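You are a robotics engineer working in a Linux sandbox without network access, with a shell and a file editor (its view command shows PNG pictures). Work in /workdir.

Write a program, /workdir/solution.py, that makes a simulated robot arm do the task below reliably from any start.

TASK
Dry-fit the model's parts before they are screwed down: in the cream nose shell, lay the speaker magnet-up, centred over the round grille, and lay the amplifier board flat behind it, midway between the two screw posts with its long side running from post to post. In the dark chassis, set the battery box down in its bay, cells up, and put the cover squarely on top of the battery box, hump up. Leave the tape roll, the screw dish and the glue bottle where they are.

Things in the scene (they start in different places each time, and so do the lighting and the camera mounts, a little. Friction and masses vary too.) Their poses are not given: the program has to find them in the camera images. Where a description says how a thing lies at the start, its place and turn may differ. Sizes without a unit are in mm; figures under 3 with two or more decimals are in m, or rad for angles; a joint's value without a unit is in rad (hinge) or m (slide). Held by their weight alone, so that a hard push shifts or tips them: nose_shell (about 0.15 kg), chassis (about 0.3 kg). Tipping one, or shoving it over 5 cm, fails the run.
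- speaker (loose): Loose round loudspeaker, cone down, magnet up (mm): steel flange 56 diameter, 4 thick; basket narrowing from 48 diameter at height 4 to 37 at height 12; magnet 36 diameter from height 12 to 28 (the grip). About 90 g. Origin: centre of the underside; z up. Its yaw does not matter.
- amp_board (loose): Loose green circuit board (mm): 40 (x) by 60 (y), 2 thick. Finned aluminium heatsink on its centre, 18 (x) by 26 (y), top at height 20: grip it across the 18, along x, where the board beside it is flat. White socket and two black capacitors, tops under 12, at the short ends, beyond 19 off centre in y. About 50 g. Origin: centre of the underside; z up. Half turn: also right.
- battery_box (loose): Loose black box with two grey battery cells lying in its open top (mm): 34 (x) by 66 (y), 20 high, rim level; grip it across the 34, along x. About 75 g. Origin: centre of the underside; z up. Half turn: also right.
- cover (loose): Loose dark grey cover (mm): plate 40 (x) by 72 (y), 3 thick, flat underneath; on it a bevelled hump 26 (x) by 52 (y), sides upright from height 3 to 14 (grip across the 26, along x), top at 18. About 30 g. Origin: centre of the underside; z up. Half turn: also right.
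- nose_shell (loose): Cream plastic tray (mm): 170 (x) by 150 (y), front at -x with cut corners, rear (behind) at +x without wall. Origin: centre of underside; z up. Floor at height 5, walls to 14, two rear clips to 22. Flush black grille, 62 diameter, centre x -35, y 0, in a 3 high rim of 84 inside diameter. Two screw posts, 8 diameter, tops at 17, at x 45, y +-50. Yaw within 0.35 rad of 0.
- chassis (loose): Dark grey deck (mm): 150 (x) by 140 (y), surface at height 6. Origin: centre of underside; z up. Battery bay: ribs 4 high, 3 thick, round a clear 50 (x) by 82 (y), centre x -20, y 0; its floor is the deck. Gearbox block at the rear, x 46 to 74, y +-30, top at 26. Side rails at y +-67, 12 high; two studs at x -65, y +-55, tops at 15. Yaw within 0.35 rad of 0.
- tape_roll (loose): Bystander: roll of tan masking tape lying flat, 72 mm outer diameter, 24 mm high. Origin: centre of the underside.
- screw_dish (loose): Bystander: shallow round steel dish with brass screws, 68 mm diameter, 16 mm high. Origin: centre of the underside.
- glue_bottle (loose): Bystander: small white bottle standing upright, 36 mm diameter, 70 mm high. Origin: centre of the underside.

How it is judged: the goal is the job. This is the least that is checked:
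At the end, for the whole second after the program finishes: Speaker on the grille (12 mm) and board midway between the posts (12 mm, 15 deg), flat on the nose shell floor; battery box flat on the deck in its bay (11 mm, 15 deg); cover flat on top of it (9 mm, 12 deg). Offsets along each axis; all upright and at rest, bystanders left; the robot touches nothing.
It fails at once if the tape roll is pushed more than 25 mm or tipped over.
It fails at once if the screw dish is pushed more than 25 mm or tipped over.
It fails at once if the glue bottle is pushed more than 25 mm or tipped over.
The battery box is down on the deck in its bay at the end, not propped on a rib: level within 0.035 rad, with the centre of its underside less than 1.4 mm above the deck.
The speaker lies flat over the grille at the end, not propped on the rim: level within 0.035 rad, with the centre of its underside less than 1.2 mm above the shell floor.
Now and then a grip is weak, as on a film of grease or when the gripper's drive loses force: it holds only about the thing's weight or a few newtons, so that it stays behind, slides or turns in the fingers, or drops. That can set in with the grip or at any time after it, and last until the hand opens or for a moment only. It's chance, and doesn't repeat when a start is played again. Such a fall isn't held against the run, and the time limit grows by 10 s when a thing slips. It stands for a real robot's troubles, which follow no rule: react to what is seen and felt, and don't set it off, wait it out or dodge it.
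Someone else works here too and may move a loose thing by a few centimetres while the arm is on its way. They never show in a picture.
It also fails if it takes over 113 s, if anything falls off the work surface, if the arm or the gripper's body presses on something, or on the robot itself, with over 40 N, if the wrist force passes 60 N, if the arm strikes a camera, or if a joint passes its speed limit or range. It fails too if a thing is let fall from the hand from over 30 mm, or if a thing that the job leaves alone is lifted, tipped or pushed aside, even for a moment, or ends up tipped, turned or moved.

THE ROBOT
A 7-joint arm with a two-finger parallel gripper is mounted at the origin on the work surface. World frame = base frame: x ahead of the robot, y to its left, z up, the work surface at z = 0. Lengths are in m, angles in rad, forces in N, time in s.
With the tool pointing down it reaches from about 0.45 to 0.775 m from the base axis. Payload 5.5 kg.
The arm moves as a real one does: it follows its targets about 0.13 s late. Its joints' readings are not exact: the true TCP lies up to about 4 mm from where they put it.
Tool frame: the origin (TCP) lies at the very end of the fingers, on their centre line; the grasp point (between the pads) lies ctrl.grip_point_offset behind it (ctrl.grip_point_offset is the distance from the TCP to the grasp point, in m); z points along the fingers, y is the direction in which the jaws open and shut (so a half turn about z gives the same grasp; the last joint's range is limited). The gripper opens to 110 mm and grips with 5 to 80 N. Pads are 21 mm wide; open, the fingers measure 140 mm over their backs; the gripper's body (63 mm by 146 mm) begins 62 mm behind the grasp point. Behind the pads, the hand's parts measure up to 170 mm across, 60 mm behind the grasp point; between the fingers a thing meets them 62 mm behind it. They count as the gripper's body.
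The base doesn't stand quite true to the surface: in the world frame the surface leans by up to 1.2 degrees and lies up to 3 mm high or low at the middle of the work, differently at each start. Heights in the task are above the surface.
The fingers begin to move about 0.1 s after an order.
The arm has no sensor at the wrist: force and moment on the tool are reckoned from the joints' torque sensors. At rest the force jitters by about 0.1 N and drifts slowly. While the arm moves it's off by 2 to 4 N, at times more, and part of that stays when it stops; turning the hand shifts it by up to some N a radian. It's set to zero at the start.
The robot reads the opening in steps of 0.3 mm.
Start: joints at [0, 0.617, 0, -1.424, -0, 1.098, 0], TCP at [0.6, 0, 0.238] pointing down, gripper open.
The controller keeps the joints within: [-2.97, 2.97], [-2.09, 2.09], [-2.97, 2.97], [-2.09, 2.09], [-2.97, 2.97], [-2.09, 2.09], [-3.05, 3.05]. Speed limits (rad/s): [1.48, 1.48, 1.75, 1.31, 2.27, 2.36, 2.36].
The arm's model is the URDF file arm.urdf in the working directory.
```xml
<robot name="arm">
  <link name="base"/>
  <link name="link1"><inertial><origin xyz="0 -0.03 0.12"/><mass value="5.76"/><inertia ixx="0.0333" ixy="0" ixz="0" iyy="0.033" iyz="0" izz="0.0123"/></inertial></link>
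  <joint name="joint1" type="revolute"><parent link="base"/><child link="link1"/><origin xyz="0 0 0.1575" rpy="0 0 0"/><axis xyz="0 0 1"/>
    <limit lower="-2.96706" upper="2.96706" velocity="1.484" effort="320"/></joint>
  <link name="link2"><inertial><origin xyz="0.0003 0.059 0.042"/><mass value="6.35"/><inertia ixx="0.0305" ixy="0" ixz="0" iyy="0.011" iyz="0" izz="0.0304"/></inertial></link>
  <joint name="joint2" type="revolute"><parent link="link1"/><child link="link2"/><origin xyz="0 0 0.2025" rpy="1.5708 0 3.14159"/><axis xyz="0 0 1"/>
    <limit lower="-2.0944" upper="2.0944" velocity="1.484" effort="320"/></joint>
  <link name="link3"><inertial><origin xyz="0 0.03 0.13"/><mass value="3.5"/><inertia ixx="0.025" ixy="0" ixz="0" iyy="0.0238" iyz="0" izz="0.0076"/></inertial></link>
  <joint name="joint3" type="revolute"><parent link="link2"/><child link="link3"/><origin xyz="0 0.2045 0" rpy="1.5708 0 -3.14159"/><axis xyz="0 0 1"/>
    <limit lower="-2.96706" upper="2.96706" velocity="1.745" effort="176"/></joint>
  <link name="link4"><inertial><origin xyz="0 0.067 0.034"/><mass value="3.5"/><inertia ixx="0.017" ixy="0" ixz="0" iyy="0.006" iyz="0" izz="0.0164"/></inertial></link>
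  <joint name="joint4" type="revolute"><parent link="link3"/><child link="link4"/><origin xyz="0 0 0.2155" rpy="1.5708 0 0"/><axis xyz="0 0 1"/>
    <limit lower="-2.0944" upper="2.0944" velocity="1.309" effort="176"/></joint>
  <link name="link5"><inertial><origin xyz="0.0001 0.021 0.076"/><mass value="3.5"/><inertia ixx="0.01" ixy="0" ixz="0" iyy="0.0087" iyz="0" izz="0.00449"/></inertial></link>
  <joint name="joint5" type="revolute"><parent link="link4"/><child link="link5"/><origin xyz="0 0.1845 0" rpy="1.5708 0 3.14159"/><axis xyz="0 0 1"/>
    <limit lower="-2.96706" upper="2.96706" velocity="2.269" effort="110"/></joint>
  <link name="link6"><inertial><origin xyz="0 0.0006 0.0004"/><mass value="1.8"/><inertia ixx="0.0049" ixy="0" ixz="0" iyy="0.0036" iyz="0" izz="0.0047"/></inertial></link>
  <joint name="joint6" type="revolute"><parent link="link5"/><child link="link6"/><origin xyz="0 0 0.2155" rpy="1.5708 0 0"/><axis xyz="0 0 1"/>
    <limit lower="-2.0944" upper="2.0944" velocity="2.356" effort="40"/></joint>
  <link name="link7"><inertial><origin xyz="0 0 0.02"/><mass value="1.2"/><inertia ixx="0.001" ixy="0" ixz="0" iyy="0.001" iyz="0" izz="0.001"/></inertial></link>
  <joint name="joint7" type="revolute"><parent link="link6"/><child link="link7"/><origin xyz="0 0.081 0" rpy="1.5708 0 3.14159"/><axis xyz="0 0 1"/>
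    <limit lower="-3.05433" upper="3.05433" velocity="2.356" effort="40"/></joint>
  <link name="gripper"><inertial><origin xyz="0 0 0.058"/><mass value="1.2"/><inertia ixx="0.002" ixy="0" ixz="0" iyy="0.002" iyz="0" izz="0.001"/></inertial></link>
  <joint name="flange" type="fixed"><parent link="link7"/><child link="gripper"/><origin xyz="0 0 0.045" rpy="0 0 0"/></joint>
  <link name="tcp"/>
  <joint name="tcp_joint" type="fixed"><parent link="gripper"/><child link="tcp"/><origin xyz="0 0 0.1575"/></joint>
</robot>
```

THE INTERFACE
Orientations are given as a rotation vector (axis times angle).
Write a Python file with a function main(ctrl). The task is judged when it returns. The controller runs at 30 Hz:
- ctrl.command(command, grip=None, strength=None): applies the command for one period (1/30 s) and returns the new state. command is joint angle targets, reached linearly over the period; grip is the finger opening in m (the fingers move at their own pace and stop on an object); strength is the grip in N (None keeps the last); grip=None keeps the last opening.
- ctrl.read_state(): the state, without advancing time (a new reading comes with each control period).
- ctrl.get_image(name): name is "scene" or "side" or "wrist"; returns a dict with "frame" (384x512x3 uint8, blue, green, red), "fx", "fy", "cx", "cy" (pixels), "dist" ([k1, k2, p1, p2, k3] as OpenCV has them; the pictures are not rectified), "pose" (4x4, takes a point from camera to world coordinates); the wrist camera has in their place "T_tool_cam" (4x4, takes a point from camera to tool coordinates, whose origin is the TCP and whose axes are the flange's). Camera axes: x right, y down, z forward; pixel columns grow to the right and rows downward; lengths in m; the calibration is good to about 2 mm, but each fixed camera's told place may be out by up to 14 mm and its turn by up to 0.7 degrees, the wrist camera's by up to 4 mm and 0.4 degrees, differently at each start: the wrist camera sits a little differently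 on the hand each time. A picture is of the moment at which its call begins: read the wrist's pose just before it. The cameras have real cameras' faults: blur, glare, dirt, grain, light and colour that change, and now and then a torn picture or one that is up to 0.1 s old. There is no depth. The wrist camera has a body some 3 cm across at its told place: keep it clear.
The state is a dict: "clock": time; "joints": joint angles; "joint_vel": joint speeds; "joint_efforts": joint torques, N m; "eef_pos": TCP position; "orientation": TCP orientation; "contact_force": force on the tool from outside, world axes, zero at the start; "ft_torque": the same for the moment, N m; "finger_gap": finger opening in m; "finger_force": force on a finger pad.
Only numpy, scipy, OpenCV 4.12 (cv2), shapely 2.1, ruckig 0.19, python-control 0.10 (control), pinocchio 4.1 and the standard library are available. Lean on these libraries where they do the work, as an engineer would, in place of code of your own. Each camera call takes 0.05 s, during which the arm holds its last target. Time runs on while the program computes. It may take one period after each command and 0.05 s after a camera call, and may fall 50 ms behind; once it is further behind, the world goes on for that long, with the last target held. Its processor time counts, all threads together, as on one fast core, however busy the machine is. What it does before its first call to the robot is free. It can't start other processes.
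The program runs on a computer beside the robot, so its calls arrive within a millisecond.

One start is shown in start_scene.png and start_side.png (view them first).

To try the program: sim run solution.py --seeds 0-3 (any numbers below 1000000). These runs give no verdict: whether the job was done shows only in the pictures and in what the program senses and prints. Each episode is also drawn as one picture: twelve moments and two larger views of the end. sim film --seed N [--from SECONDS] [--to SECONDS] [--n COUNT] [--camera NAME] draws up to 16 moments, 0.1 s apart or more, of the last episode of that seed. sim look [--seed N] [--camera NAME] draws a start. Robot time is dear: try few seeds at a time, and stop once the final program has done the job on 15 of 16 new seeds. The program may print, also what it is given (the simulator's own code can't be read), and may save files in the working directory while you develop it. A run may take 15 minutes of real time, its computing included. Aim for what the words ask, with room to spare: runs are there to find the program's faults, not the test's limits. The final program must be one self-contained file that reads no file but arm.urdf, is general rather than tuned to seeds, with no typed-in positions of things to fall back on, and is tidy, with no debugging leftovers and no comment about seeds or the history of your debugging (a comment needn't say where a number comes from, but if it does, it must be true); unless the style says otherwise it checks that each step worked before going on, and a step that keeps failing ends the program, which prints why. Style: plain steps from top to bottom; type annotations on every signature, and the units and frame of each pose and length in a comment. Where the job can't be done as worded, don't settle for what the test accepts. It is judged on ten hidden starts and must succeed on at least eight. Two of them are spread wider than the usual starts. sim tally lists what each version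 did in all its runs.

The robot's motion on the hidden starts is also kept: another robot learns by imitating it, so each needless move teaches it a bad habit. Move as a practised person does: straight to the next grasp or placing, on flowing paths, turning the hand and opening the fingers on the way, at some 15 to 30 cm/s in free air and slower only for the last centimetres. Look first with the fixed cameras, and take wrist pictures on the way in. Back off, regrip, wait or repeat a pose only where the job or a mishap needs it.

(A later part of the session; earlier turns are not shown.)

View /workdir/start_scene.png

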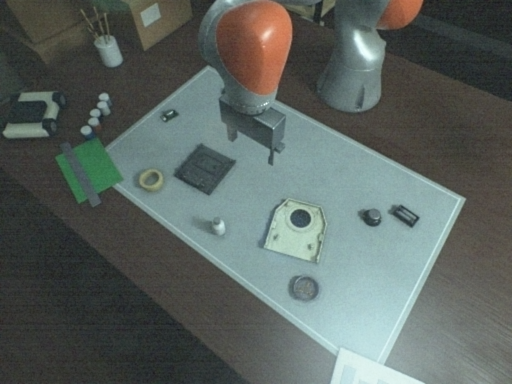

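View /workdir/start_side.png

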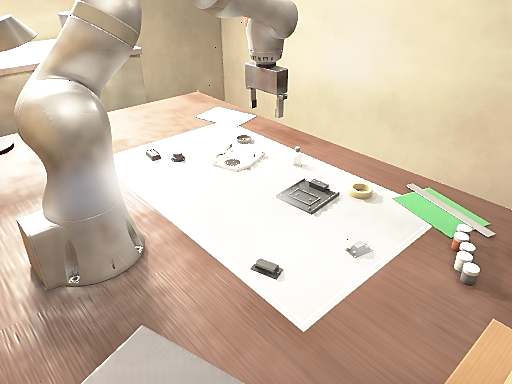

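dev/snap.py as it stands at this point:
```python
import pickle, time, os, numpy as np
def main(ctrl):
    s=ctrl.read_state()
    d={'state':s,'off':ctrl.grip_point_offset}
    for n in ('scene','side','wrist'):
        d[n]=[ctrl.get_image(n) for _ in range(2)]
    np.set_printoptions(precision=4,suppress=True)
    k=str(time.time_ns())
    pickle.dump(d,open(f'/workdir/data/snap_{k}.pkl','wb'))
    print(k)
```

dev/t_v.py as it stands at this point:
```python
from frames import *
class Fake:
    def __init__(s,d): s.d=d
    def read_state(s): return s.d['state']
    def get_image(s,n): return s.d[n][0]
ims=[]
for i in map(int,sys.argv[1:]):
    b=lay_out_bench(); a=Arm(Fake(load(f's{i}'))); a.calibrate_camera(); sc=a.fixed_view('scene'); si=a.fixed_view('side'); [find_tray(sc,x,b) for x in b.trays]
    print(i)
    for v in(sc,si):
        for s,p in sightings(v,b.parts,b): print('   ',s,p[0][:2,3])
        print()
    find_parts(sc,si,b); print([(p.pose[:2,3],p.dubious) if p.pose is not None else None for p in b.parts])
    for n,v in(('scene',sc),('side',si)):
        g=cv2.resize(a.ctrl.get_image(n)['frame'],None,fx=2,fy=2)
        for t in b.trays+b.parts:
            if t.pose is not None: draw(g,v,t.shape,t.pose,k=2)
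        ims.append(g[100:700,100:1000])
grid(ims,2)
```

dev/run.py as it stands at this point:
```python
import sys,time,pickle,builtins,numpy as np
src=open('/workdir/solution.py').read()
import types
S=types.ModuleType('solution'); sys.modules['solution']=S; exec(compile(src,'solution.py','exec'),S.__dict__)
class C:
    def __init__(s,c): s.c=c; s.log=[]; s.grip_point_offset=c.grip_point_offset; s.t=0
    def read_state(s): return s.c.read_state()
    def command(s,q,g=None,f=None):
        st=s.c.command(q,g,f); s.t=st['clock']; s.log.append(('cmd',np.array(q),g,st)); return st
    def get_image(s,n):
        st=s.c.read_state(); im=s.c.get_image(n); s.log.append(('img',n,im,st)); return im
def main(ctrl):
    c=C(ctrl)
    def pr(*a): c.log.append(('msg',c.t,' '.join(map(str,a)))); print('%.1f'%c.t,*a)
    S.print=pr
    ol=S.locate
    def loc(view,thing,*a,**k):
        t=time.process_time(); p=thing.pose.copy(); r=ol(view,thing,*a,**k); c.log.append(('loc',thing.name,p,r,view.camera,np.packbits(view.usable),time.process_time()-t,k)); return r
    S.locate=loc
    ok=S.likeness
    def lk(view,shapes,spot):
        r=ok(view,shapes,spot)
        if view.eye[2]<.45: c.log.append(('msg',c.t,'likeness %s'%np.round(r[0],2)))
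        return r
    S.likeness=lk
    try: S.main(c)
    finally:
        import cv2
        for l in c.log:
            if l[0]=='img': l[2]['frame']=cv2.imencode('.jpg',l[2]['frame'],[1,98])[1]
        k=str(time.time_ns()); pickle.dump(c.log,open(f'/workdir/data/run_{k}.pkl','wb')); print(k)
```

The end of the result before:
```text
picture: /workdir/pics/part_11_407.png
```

View /workdir/pics/part_11_407.png

```bash
cd /workdir; export OMP_NUM_THREADS=1 OPENBLAS_NUM_THREADS=1; sed -n 296,385p solution.py; cat dev/show.py dev/frames.py dev/ren.py dev/common.py; ls data | tr '\n' ' '; sim run dev/snap.py --seeds 407 | python3 dev/ren.py;  python3 dev/t_v.py 407
```

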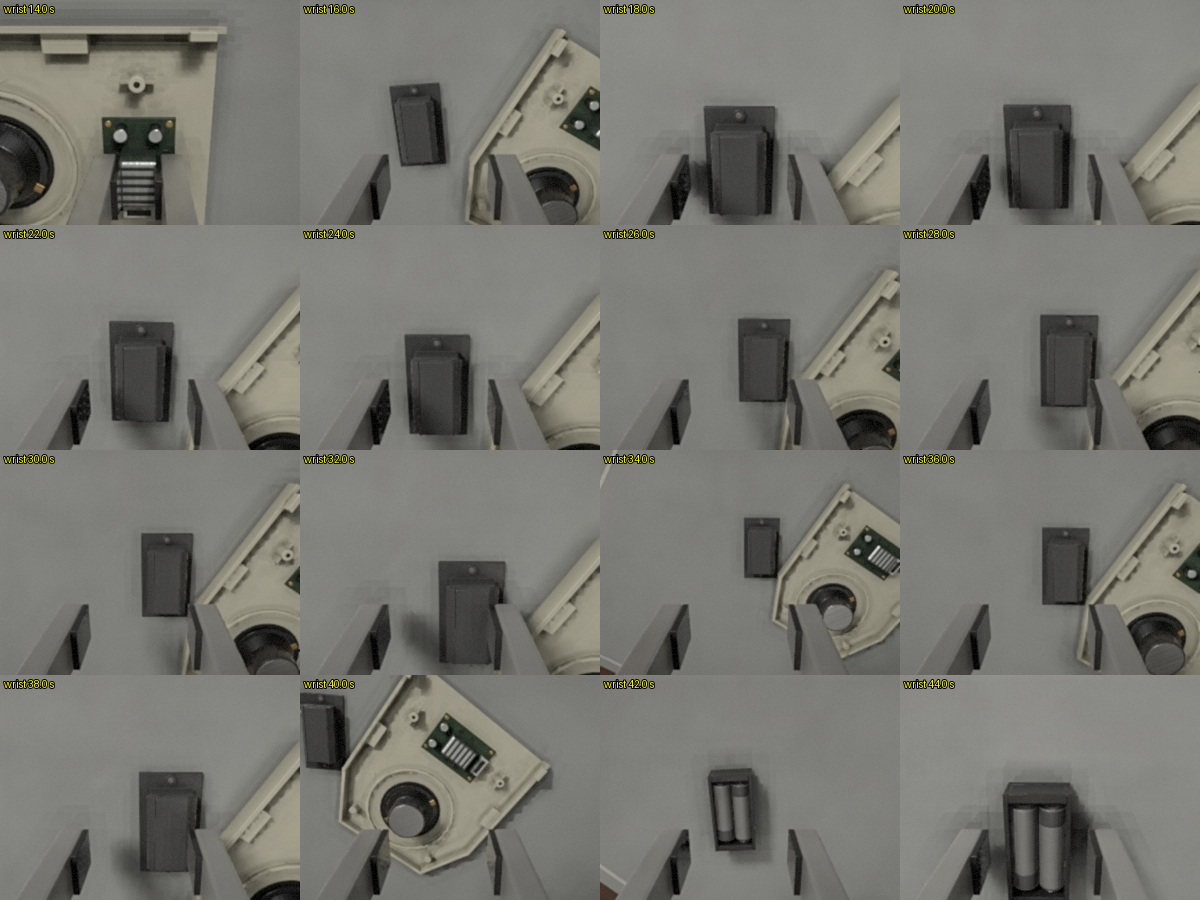

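```text
        seen = shape.edges_seen(pose, view.eye)
        points, tangents = shape.points[seen], shape.tangents[seen]
        flat = view.onto_level(apply(pose, points), level)
        along = view.onto_level(apply(pose, points + 1e-3 * tangents), level) - flat
        doubled = 2 * np.arctan2(along[:, 0], -along[:, 1])
        cells = np.clip(((flat - around[:2]) / cell).round().astype(int) + half, 0, 2 * half)
        template = np.zeros((2 * half + 1, 2 * half + 1, 2), "f4")
        template[cells[:, 1], cells[:, 0]] = np.c_[np.cos(doubled), np.sin(doubled)]
        scores.append(cv2.matchTemplate(edges, template, cv2.TM_CCORR) / np.sqrt(len(points)))
    scores, poses = np.array(scores), []
    for _ in range(count):
        turn, row, column = np.unravel_index(scores.argmax(), scores.shape)
        poses.append(make_pose(around + np.r_[(np.array([column, row]) - steps) * cell, 0], yaws[turn]))
        scores[max(turn - 1, 0):turn + 2, max(row - 2, 0):row + 3, max(column - 2, 0):column + 3] = -np.inf
    return poses


def edge_slopes(view: View, pixels: Array, normals: Array, signs: Array, span: int) -> Array:
    """Contrast across each edge point, sampled along its normal from -span to span pixels.

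    signs: whether the picture should get lighter (1) or darker (-1) along the normal, or either (0).
    """
    line = (pixels[:, None] + normals[:, None] * np.arange(-span - 1, span + 2)[:, None]).astype("f4")
    sideways = (normals[:, None, ::-1] * [-1.0, 1.0]).astype("f4")
    profile = sum(cv2.remap(view.frame, line + k * sideways, None, cv2.INTER_LINEAR,
                            borderMode=cv2.BORDER_REPLICATE) for k in (-2, 0, 2))
    change = (profile[:, 2:] - profile[:, :-2]) / 6
    wrong_way = cv2.transform(change, CHANNEL_MEAN) * signs[:, None] < 0
    return np.sqrt(cv2.transform(change * change, CHANNEL_MEAN)) * np.where(wrong_way, 0.1, 1).astype("f4")


def edge_peaks(slopes: Array) -> Array:
    """Clarity (0..1) of the edge at each local maximum of contrast, zero elsewhere."""
    is_peak = slopes >= cv2.dilate(slopes, np.ones((1, 3), np.uint8))
    return np.where(is_peak, slopes / (slopes + HALF_CLEAR), 0).astype("f4")


def likeliest_step(peaks: Array, jacobian: Array) -> Array:
    """Pose change that lays most edge points on edges, by sampling; jacobian: pixels per unit change."""
    count, span = len(peaks), peaks.shape[1] // 2
    scales, axes = np.linalg.eigh(jacobian.T @ jacobian / count + 4.0 ** 2 * np.eye(6))
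    per_pixel = axes / np.sqrt(scales)  # changes that each shift the edges by about a pixel
    shifts = (jacobian @ per_pixel).T.astype("f4")
    rows = np.arange(count) * peaks.shape[1]
    best = np.zeros((1, 6), "f4")
    for spread, blur, keep in ((4.0, 2.0, 12), (1.4, 1.3, 4), (0.6, 0.9, 1)):
        nearness = np.exp(-0.5 * (np.arange(-4, 5) / blur) ** 2)
        padded = np.pad(peaks, ((0, 0), (4, 4)))
        support = np.max([w * padded[:, i:i + peaks.shape[1]] for i, w in enumerate(nearness)], axis=0)
        support[:, [0, -1]] = 0
        samples = SCATTER[:int(400 * np.sqrt(spread))]
        tries = np.vstack([best, np.resize(best, samples.shape) + spread * samples])
        columns = np.clip(tries @ shifts + (span + 0.5), 0, 2 * span).astype(int)
        best = tries[np.argsort(-support.take(columns + rows).sum(axis=1))[:keep]]
    return per_pixel @ best[0]


def fitted_step(slopes: Array, jacobian: Array, moved: Array) -> tuple[Array, float]:
    """Pose change that best lays the edge points on the nearest edges, and how well they then match."""
    span = slopes.shape[1] // 2
    steps = np.arange(-span, span + 1)
    peaks = edge_peaks(slopes)
    nearest = 1 + (peaks * np.exp(-0.5 * (steps / 2.0) ** 2))[:, 1:-1].argmax(axis=1)
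    rows = np.arange(len(slopes))
    before, middle, after = (slopes[rows, nearest + k] for k in (-1, 0, 1))
    bend = np.maximum(4 * middle - 2 * (before + after), 1e-3)
    offsets = steps[nearest] + np.clip((after - before) / bend, -0.5, 0.5)
    clarity, step = peaks[rows, nearest], np.zeros(6)
    for scale in (2.5, 1.5):
        weights = clarity / (1 + ((offsets - jacobian @ step) / scale) ** 2) ** 2 / 2
        step = np.linalg.solve(jacobian.T * weights @ jacobian + np.eye(6), jacobian.T @ (weights * offsets) - moved)
    return step, float((clarity * np.exp(-0.5 * ((offsets - jacobian @ step) / 1.3) ** 2)).mean())


@dataclass
class Fit:
    """A shape laid over a picture."""
    pose: Array
    match: float    # 0..1, how clearly the edge points in view lie on edges in the picture
    in_view: float  # share of the edge points facing the camera that are not cut off or masked


def refine(view: View, shape: Shape, start: Array, freedom: Array) -> Fit:
    """Move a pose until the shape's edges lie on the picture's.

    freedom: how far the pose may be expected to move along (m) and about (rad) its own axes.
    """
    pose, moved = start.copy(), np.zeros(6)
    facing = shape.edges_seen(pose, view.eye)
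    match = in_view = 0.0
from common import *
np.set_printoptions(precision=1)
log=load('r'+sys.argv[1]); t0,t1=(float(x) for x in sys.argv[2:4]) if len(sys.argv)>2 else (0,999); t=0
every=int(sys.argv[4]) if len(sys.argv)>4 else 1; n=0
for l in log:
    if l[0]=='cmd': t=l[3]['clock']
    if not t0<=t<=t1: continue
    if l[0]=='cmd':
        s=l[3]; n+=1
        if every and n%every==0: print('%.2f'%t,s['eef_pos']*1000,'yaw %.0f'%np.degrees(yaw_of(TT(s)@TOOL_DOWN)),'F',s['contact_force'],'gap %.1f ff %.1f'%(s['finger_gap']*1e3,s['finger_force']))
    elif l[0]=='loc': print('   %.2f LOC'%t,l[1],None if l[3] is None else (l[3][:3,3]*1000,np.degrees([yaw_of(l[3]),lean_of(l[3])])),'%.0fms'%(l[6]*1e3))
    elif l[0]=='hand': print('   HAND',(np.linalg.inv(l[1])@l[2])[:3,3]*1000,np.degrees(pin.log3((np.linalg.inv(l[1])@l[2])[:3,:3])),'%.2f %.2f'%l[3:5])
    elif l[0]=='msg': print('   MSG',l[2])
from common import *
SH={'speaker':SPEAKER,'amplifier board':BOARD,'battery box':BATTERY,'cover':COVER,'nose shell':SHELL,'chassis':CHASSIS}
def items(seed):
    log=load(f'r{seed}'); prev=[]
    for l in log:
        if l[0]=='cmd': prev=prev[-1:]+[l[3]]
        if l[0]=='img': im,st=l[2],l[3]
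        if l[0]=='loc':
            v=View(im,l[4]); v.usable=np.unpackbits(l[5]).reshape(384,512)
            yield st,im,v,l
if __name__=='__main__':
    ims=[]; t0,t1=map(float,sys.argv[2:4])
    for st,im,v,l in items(sys.argv[1]):
        if t0<=st['clock']<=t1:
            g=im['frame']//np.where(v.usable>0,1,1).astype('u1')[...,None]
            if l[3] is not None: draw(g,v,SH[l[1]],l[3])
            cv2.putText(g,'%.2f %s h%.0f'%(st['clock'],l[1],st['eef_pos'][2]*1e3),(5,20),0,.6,(255,0,0),2); ims.append(g)
    k=max(1,-(-len(ims)//12)); grid(ims[::k],4 if len(ims)>9 else 3)
import sys,re,os,glob
seed=None
for l in sys.stdin:
    print(l,end='')
    m=re.match(r'seed (\d+):',l)
    if m: seed=m.group(1)
    m=re.match(r'\s+(\d{19})\s*$',l)
    if m:
        for f in glob.glob(f'/workdir/data/*_{m.group(1)}.pkl'):
            os.rename(f,'/workdir/data/'+os.path.basename(f)[0]+seed+'.pkl')
import sys,pickle,time; sys.path.insert(0,'/workdir/dev')
import os
if os.path.exists('/workdir/solution.py'):
    sys.path.insert(0,'/workdir'); from solution import *
else:
    from vision import *
np.set_printoptions(precision=2,suppress=True,linewidth=170)
def load(n):
    d=pickle.load(open(f'/workdir/data/{n}.pkl','rb'))
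    if isinstance(d,list):
        for l in d:
            if l[0]=='img' and l[2]['frame'].ndim<3: l[2]['frame']=cv2.imdecode(l[2]['frame'],1)
    return d
def TT(s):
    t=np.eye(4);t[:3,:3]=pin.exp3(np.array(s['orientation']));t[:3,3]=s['eef_pos'];return t
def draw(img,v,shape,pose,col=(0,0,255),k=1):
    p=shape.points[shape.edges_seen(pose,v.eye)]; px=v.project(apply(pose,p))
    for u in px[v.is_usable(px)]: cv2.circle(img,tuple((((u+.5)*k-.5)*16).astype(int).tolist()),14,col,-1,cv2.LINE_AA,4)
def grid(ims,n,name='r'):
    ims=list(ims)
    while len(ims)%n: ims.append(ims[0]*0)
    cv2.imwrite(f'/workdir/pics/{name}.png',np.vstack([np.hstack(ims[i:i+n]) for i in range(0,len(ims),n)]))
h0.pkl h5.pkl h7.pkl k100.pkl k101.pkl k102.pkl k103.pkl k104.pkl k105.pkl k106.pkl k107.pkl k108.pkl k109.pkl k110.pkl k111.pkl k112.pkl k113.pkl k114.pkl k115.pkl r0.pkl r0a.pkl r1.pkl r106.pkl r107.pkl r11.pkl r114.pkl r1a.pkl r2.pkl r20.pkl r202.pkl r203.pkl r21.pkl r22.pkl r23.pkl r24.pkl r25.pkl r26.pkl r27.pkl r28.pkl r29.pkl r2a.pkl r3.pkl r302.pkl r3a.pkl r4.pkl r4a.pkl s0.pkl s1.pkl s10.pkl s106.pkl s107.pkl s11.pkl s114.pkl s12.pkl s13.pkl s14.pkl s15.pkl s16.pkl s17.pkl s18.pkl s19.pkl s2.pkl s20.pkl s202.pkl s203.pkl s21.pkl s22.pkl s23.pkl s24.pkl s25.pkl s26.pkl s27.pkl s28.pkl s29.pkl s3.pkl s4.pkl s5.pkl s6.pkl s7.pkl s8.pkl s9.pkl spots.pkl seed 407: ran (1.6 s)
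  peaks (forces smoothed over 0.04 s; joint_speed as a share of its limit): {'wrist_N': 0.03, 'joint_speed': 0.0}
  printed:
    1799227891474488991
1 run
407
    [0.71 0.85 0.86 0.95] [0.44 0.34]
    [0.96 0.82 0.7  0.75] [ 0.52 -0.33]
    [0.75 0.88 0.65 0.79] [0.38 0.3 ]
    [0.62 0.65 0.57 0.74] [0.7  0.25]

    [0.96 0.85 0.6  0.78] [ 0.53 -0.33]
    [0.81 0.83 0.67 0.77] [0.76 0.01]
    [0.79 0.77 0.66 0.75] [ 0.35 -0.27]
    [0.75 0.75 0.45 0.74] [0.37 0.28]
    [0.58 0.59 0.67 0.72] [0.7  0.26]

[(array([ 0.52, -0.33]), np.False_), (array([0.38, 0.3 ]), np.False_), (array([0.45, 0.34]), np.False_), (array([0.7 , 0.24]), np.True_)]
```

View /workdir/pics/r.png

```bash
cd /workdir; export OMP_NUM_THREADS=1 OPENBLAS_NUM_THREADS=1; cp solution.py dev/v14.py; sim run dev/run.py --seeds 407 | python3 dev/ren.py; python3 dev/show.py 407 14 30 0
```

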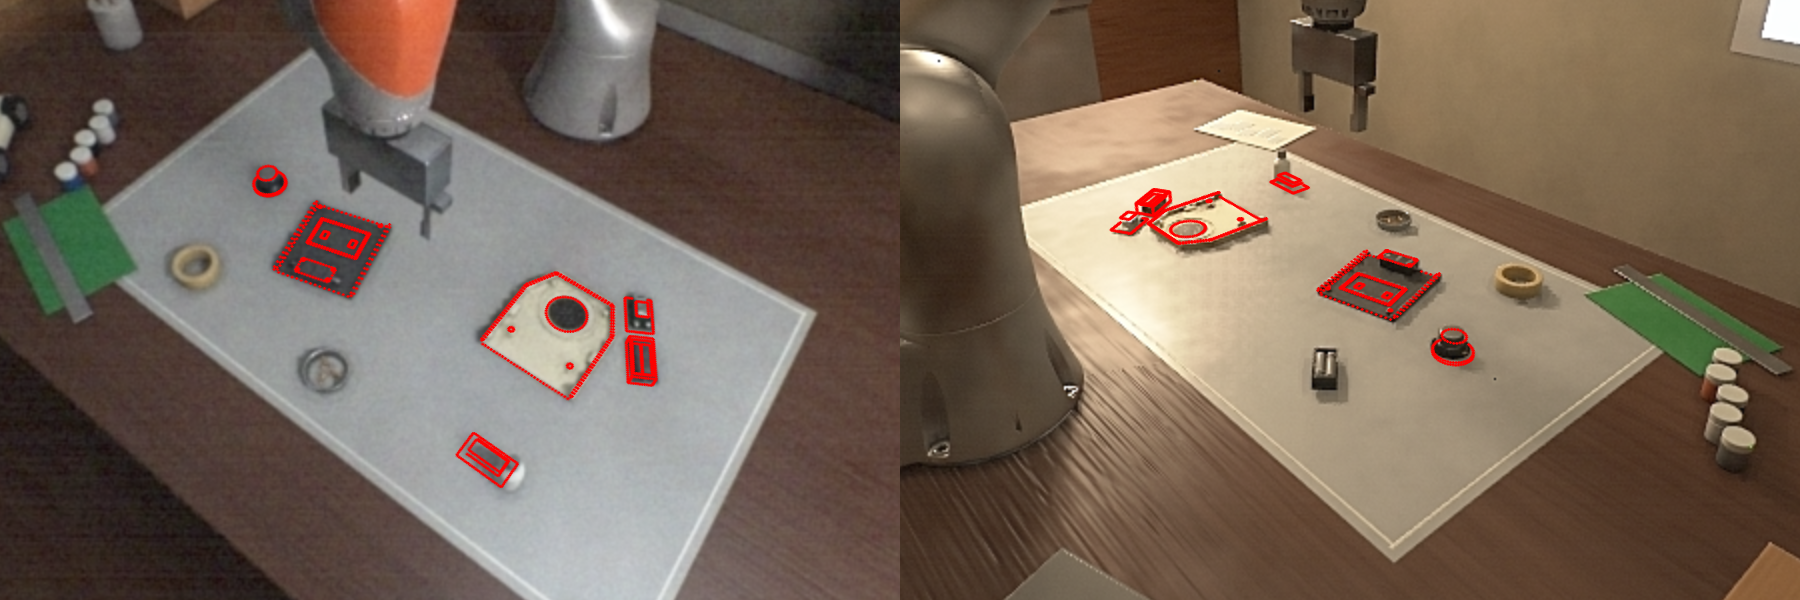

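```text
seed 407: ran (39.26 s, 0.23 s of it while the program computed)
  peaks (forces smoothed over 0.04 s; joint_speed as a share of its limit): {'wrist_N': 16.68, 'joint_speed': 0.67}
  printed:
    8.6 speaker: seated
    14.6 amplifier board: seated
    16.5 battery box: the thing taken for it is the cover
    20.1 battery box: the wrist camera cannot make out the battery box
    28.2 battery box: seated
    37.0 cover: seated
    37.3 All four parts are fitted.
    1799227954352476094
seed 407 drawn, picture: /workdir/pics/film_91_407.png
1 run
   14.62 LOC amplifier board (array([532.5, 217.9,   5.2]), array([-0.1,  0. ])) 36ms
   MSG amplifier board: seated
   15.94 LOC battery box None 76ms
   16.12 LOC battery box (array([459.5, 344.5,  -0.3]), array([125.6,   0. ])) 83ms
   16.31 LOC battery box (array([462.3, 347.9,  -1.9]), array([122.9,   0. ])) 93ms
   16.49 LOC battery box (array([462.4, 346. ,  -5.9]), array([123.6,   0. ])) 95ms
   MSG likeness [0.9  0.95 0.7 ]
   MSG battery box: the thing taken for it is the cover
   17.84 LOC battery box None 68ms
   18.02 LOC battery box None 73ms
   18.21 LOC battery box None 88ms
   18.39 LOC battery box None 76ms
   18.57 LOC battery box None 80ms
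   18.76 LOC battery box None 80ms
   19.14 LOC battery box None 87ms
   19.32 LOC battery box None 75ms
   19.51 LOC battery box None 64ms
   19.69 LOC battery box None 87ms
   19.88 LOC battery box None 84ms
   20.06 LOC battery box None 80ms
   MSG battery box: the wrist camera cannot make out the battery box
   23.44 LOC battery box (array([ 358.4, -258.2,    4.4]), array([136.4,   0. ])) 52ms
   23.62 LOC battery box (array([ 359. , -257.7,    1. ]), array([135.8,   0. ])) 40ms
   MSG likeness [0.87 0.71]
   23.81 LOC battery box (array([ 358.6, -257.9,   -0.6]), array([135.8,   0. ])) 44ms
   23.99 LOC battery box (array([ 358.8, -257.8,    0.2]), array([135.9,   0. ])) 40ms
   24.18 LOC battery box (array([ 358.7, -258. ,    0.1]), array([135.9,   0. ])) 44ms
   24.36 LOC battery box (array([ 358.6, -257.9,   -0.1]), array([135.9,   0. ])) 56ms
   26.48 LOC chassis (array([ 571.3, -150.2,    1.6]), array([12.8,  0. ])) 64ms
   26.66 LOC chassis (array([ 573.6, -149.1,    0.8]), array([13.1,  0. ])) 52ms
   26.84 LOC chassis (array([ 572.8, -149. ,    1.7]), array([13.3,  0. ])) 40ms
   27.02 LOC chassis (array([ 572.8, -149. ,    1.8]), array([13.3,  0. ])) 48ms
   27.21 LOC chassis (array([ 572.8, -148.7,    3.4]), array([13.3,  0. ])) 36ms
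   27.39 LOC chassis (array([ 572.8, -148.9,    2.3]), array([13.3,  0. ])) 36ms
   28.18 LOC battery box (array([ 553.4, -153.3,    9.8]), array([13.9,  0. ])) 48ms
   MSG battery box: seated
```

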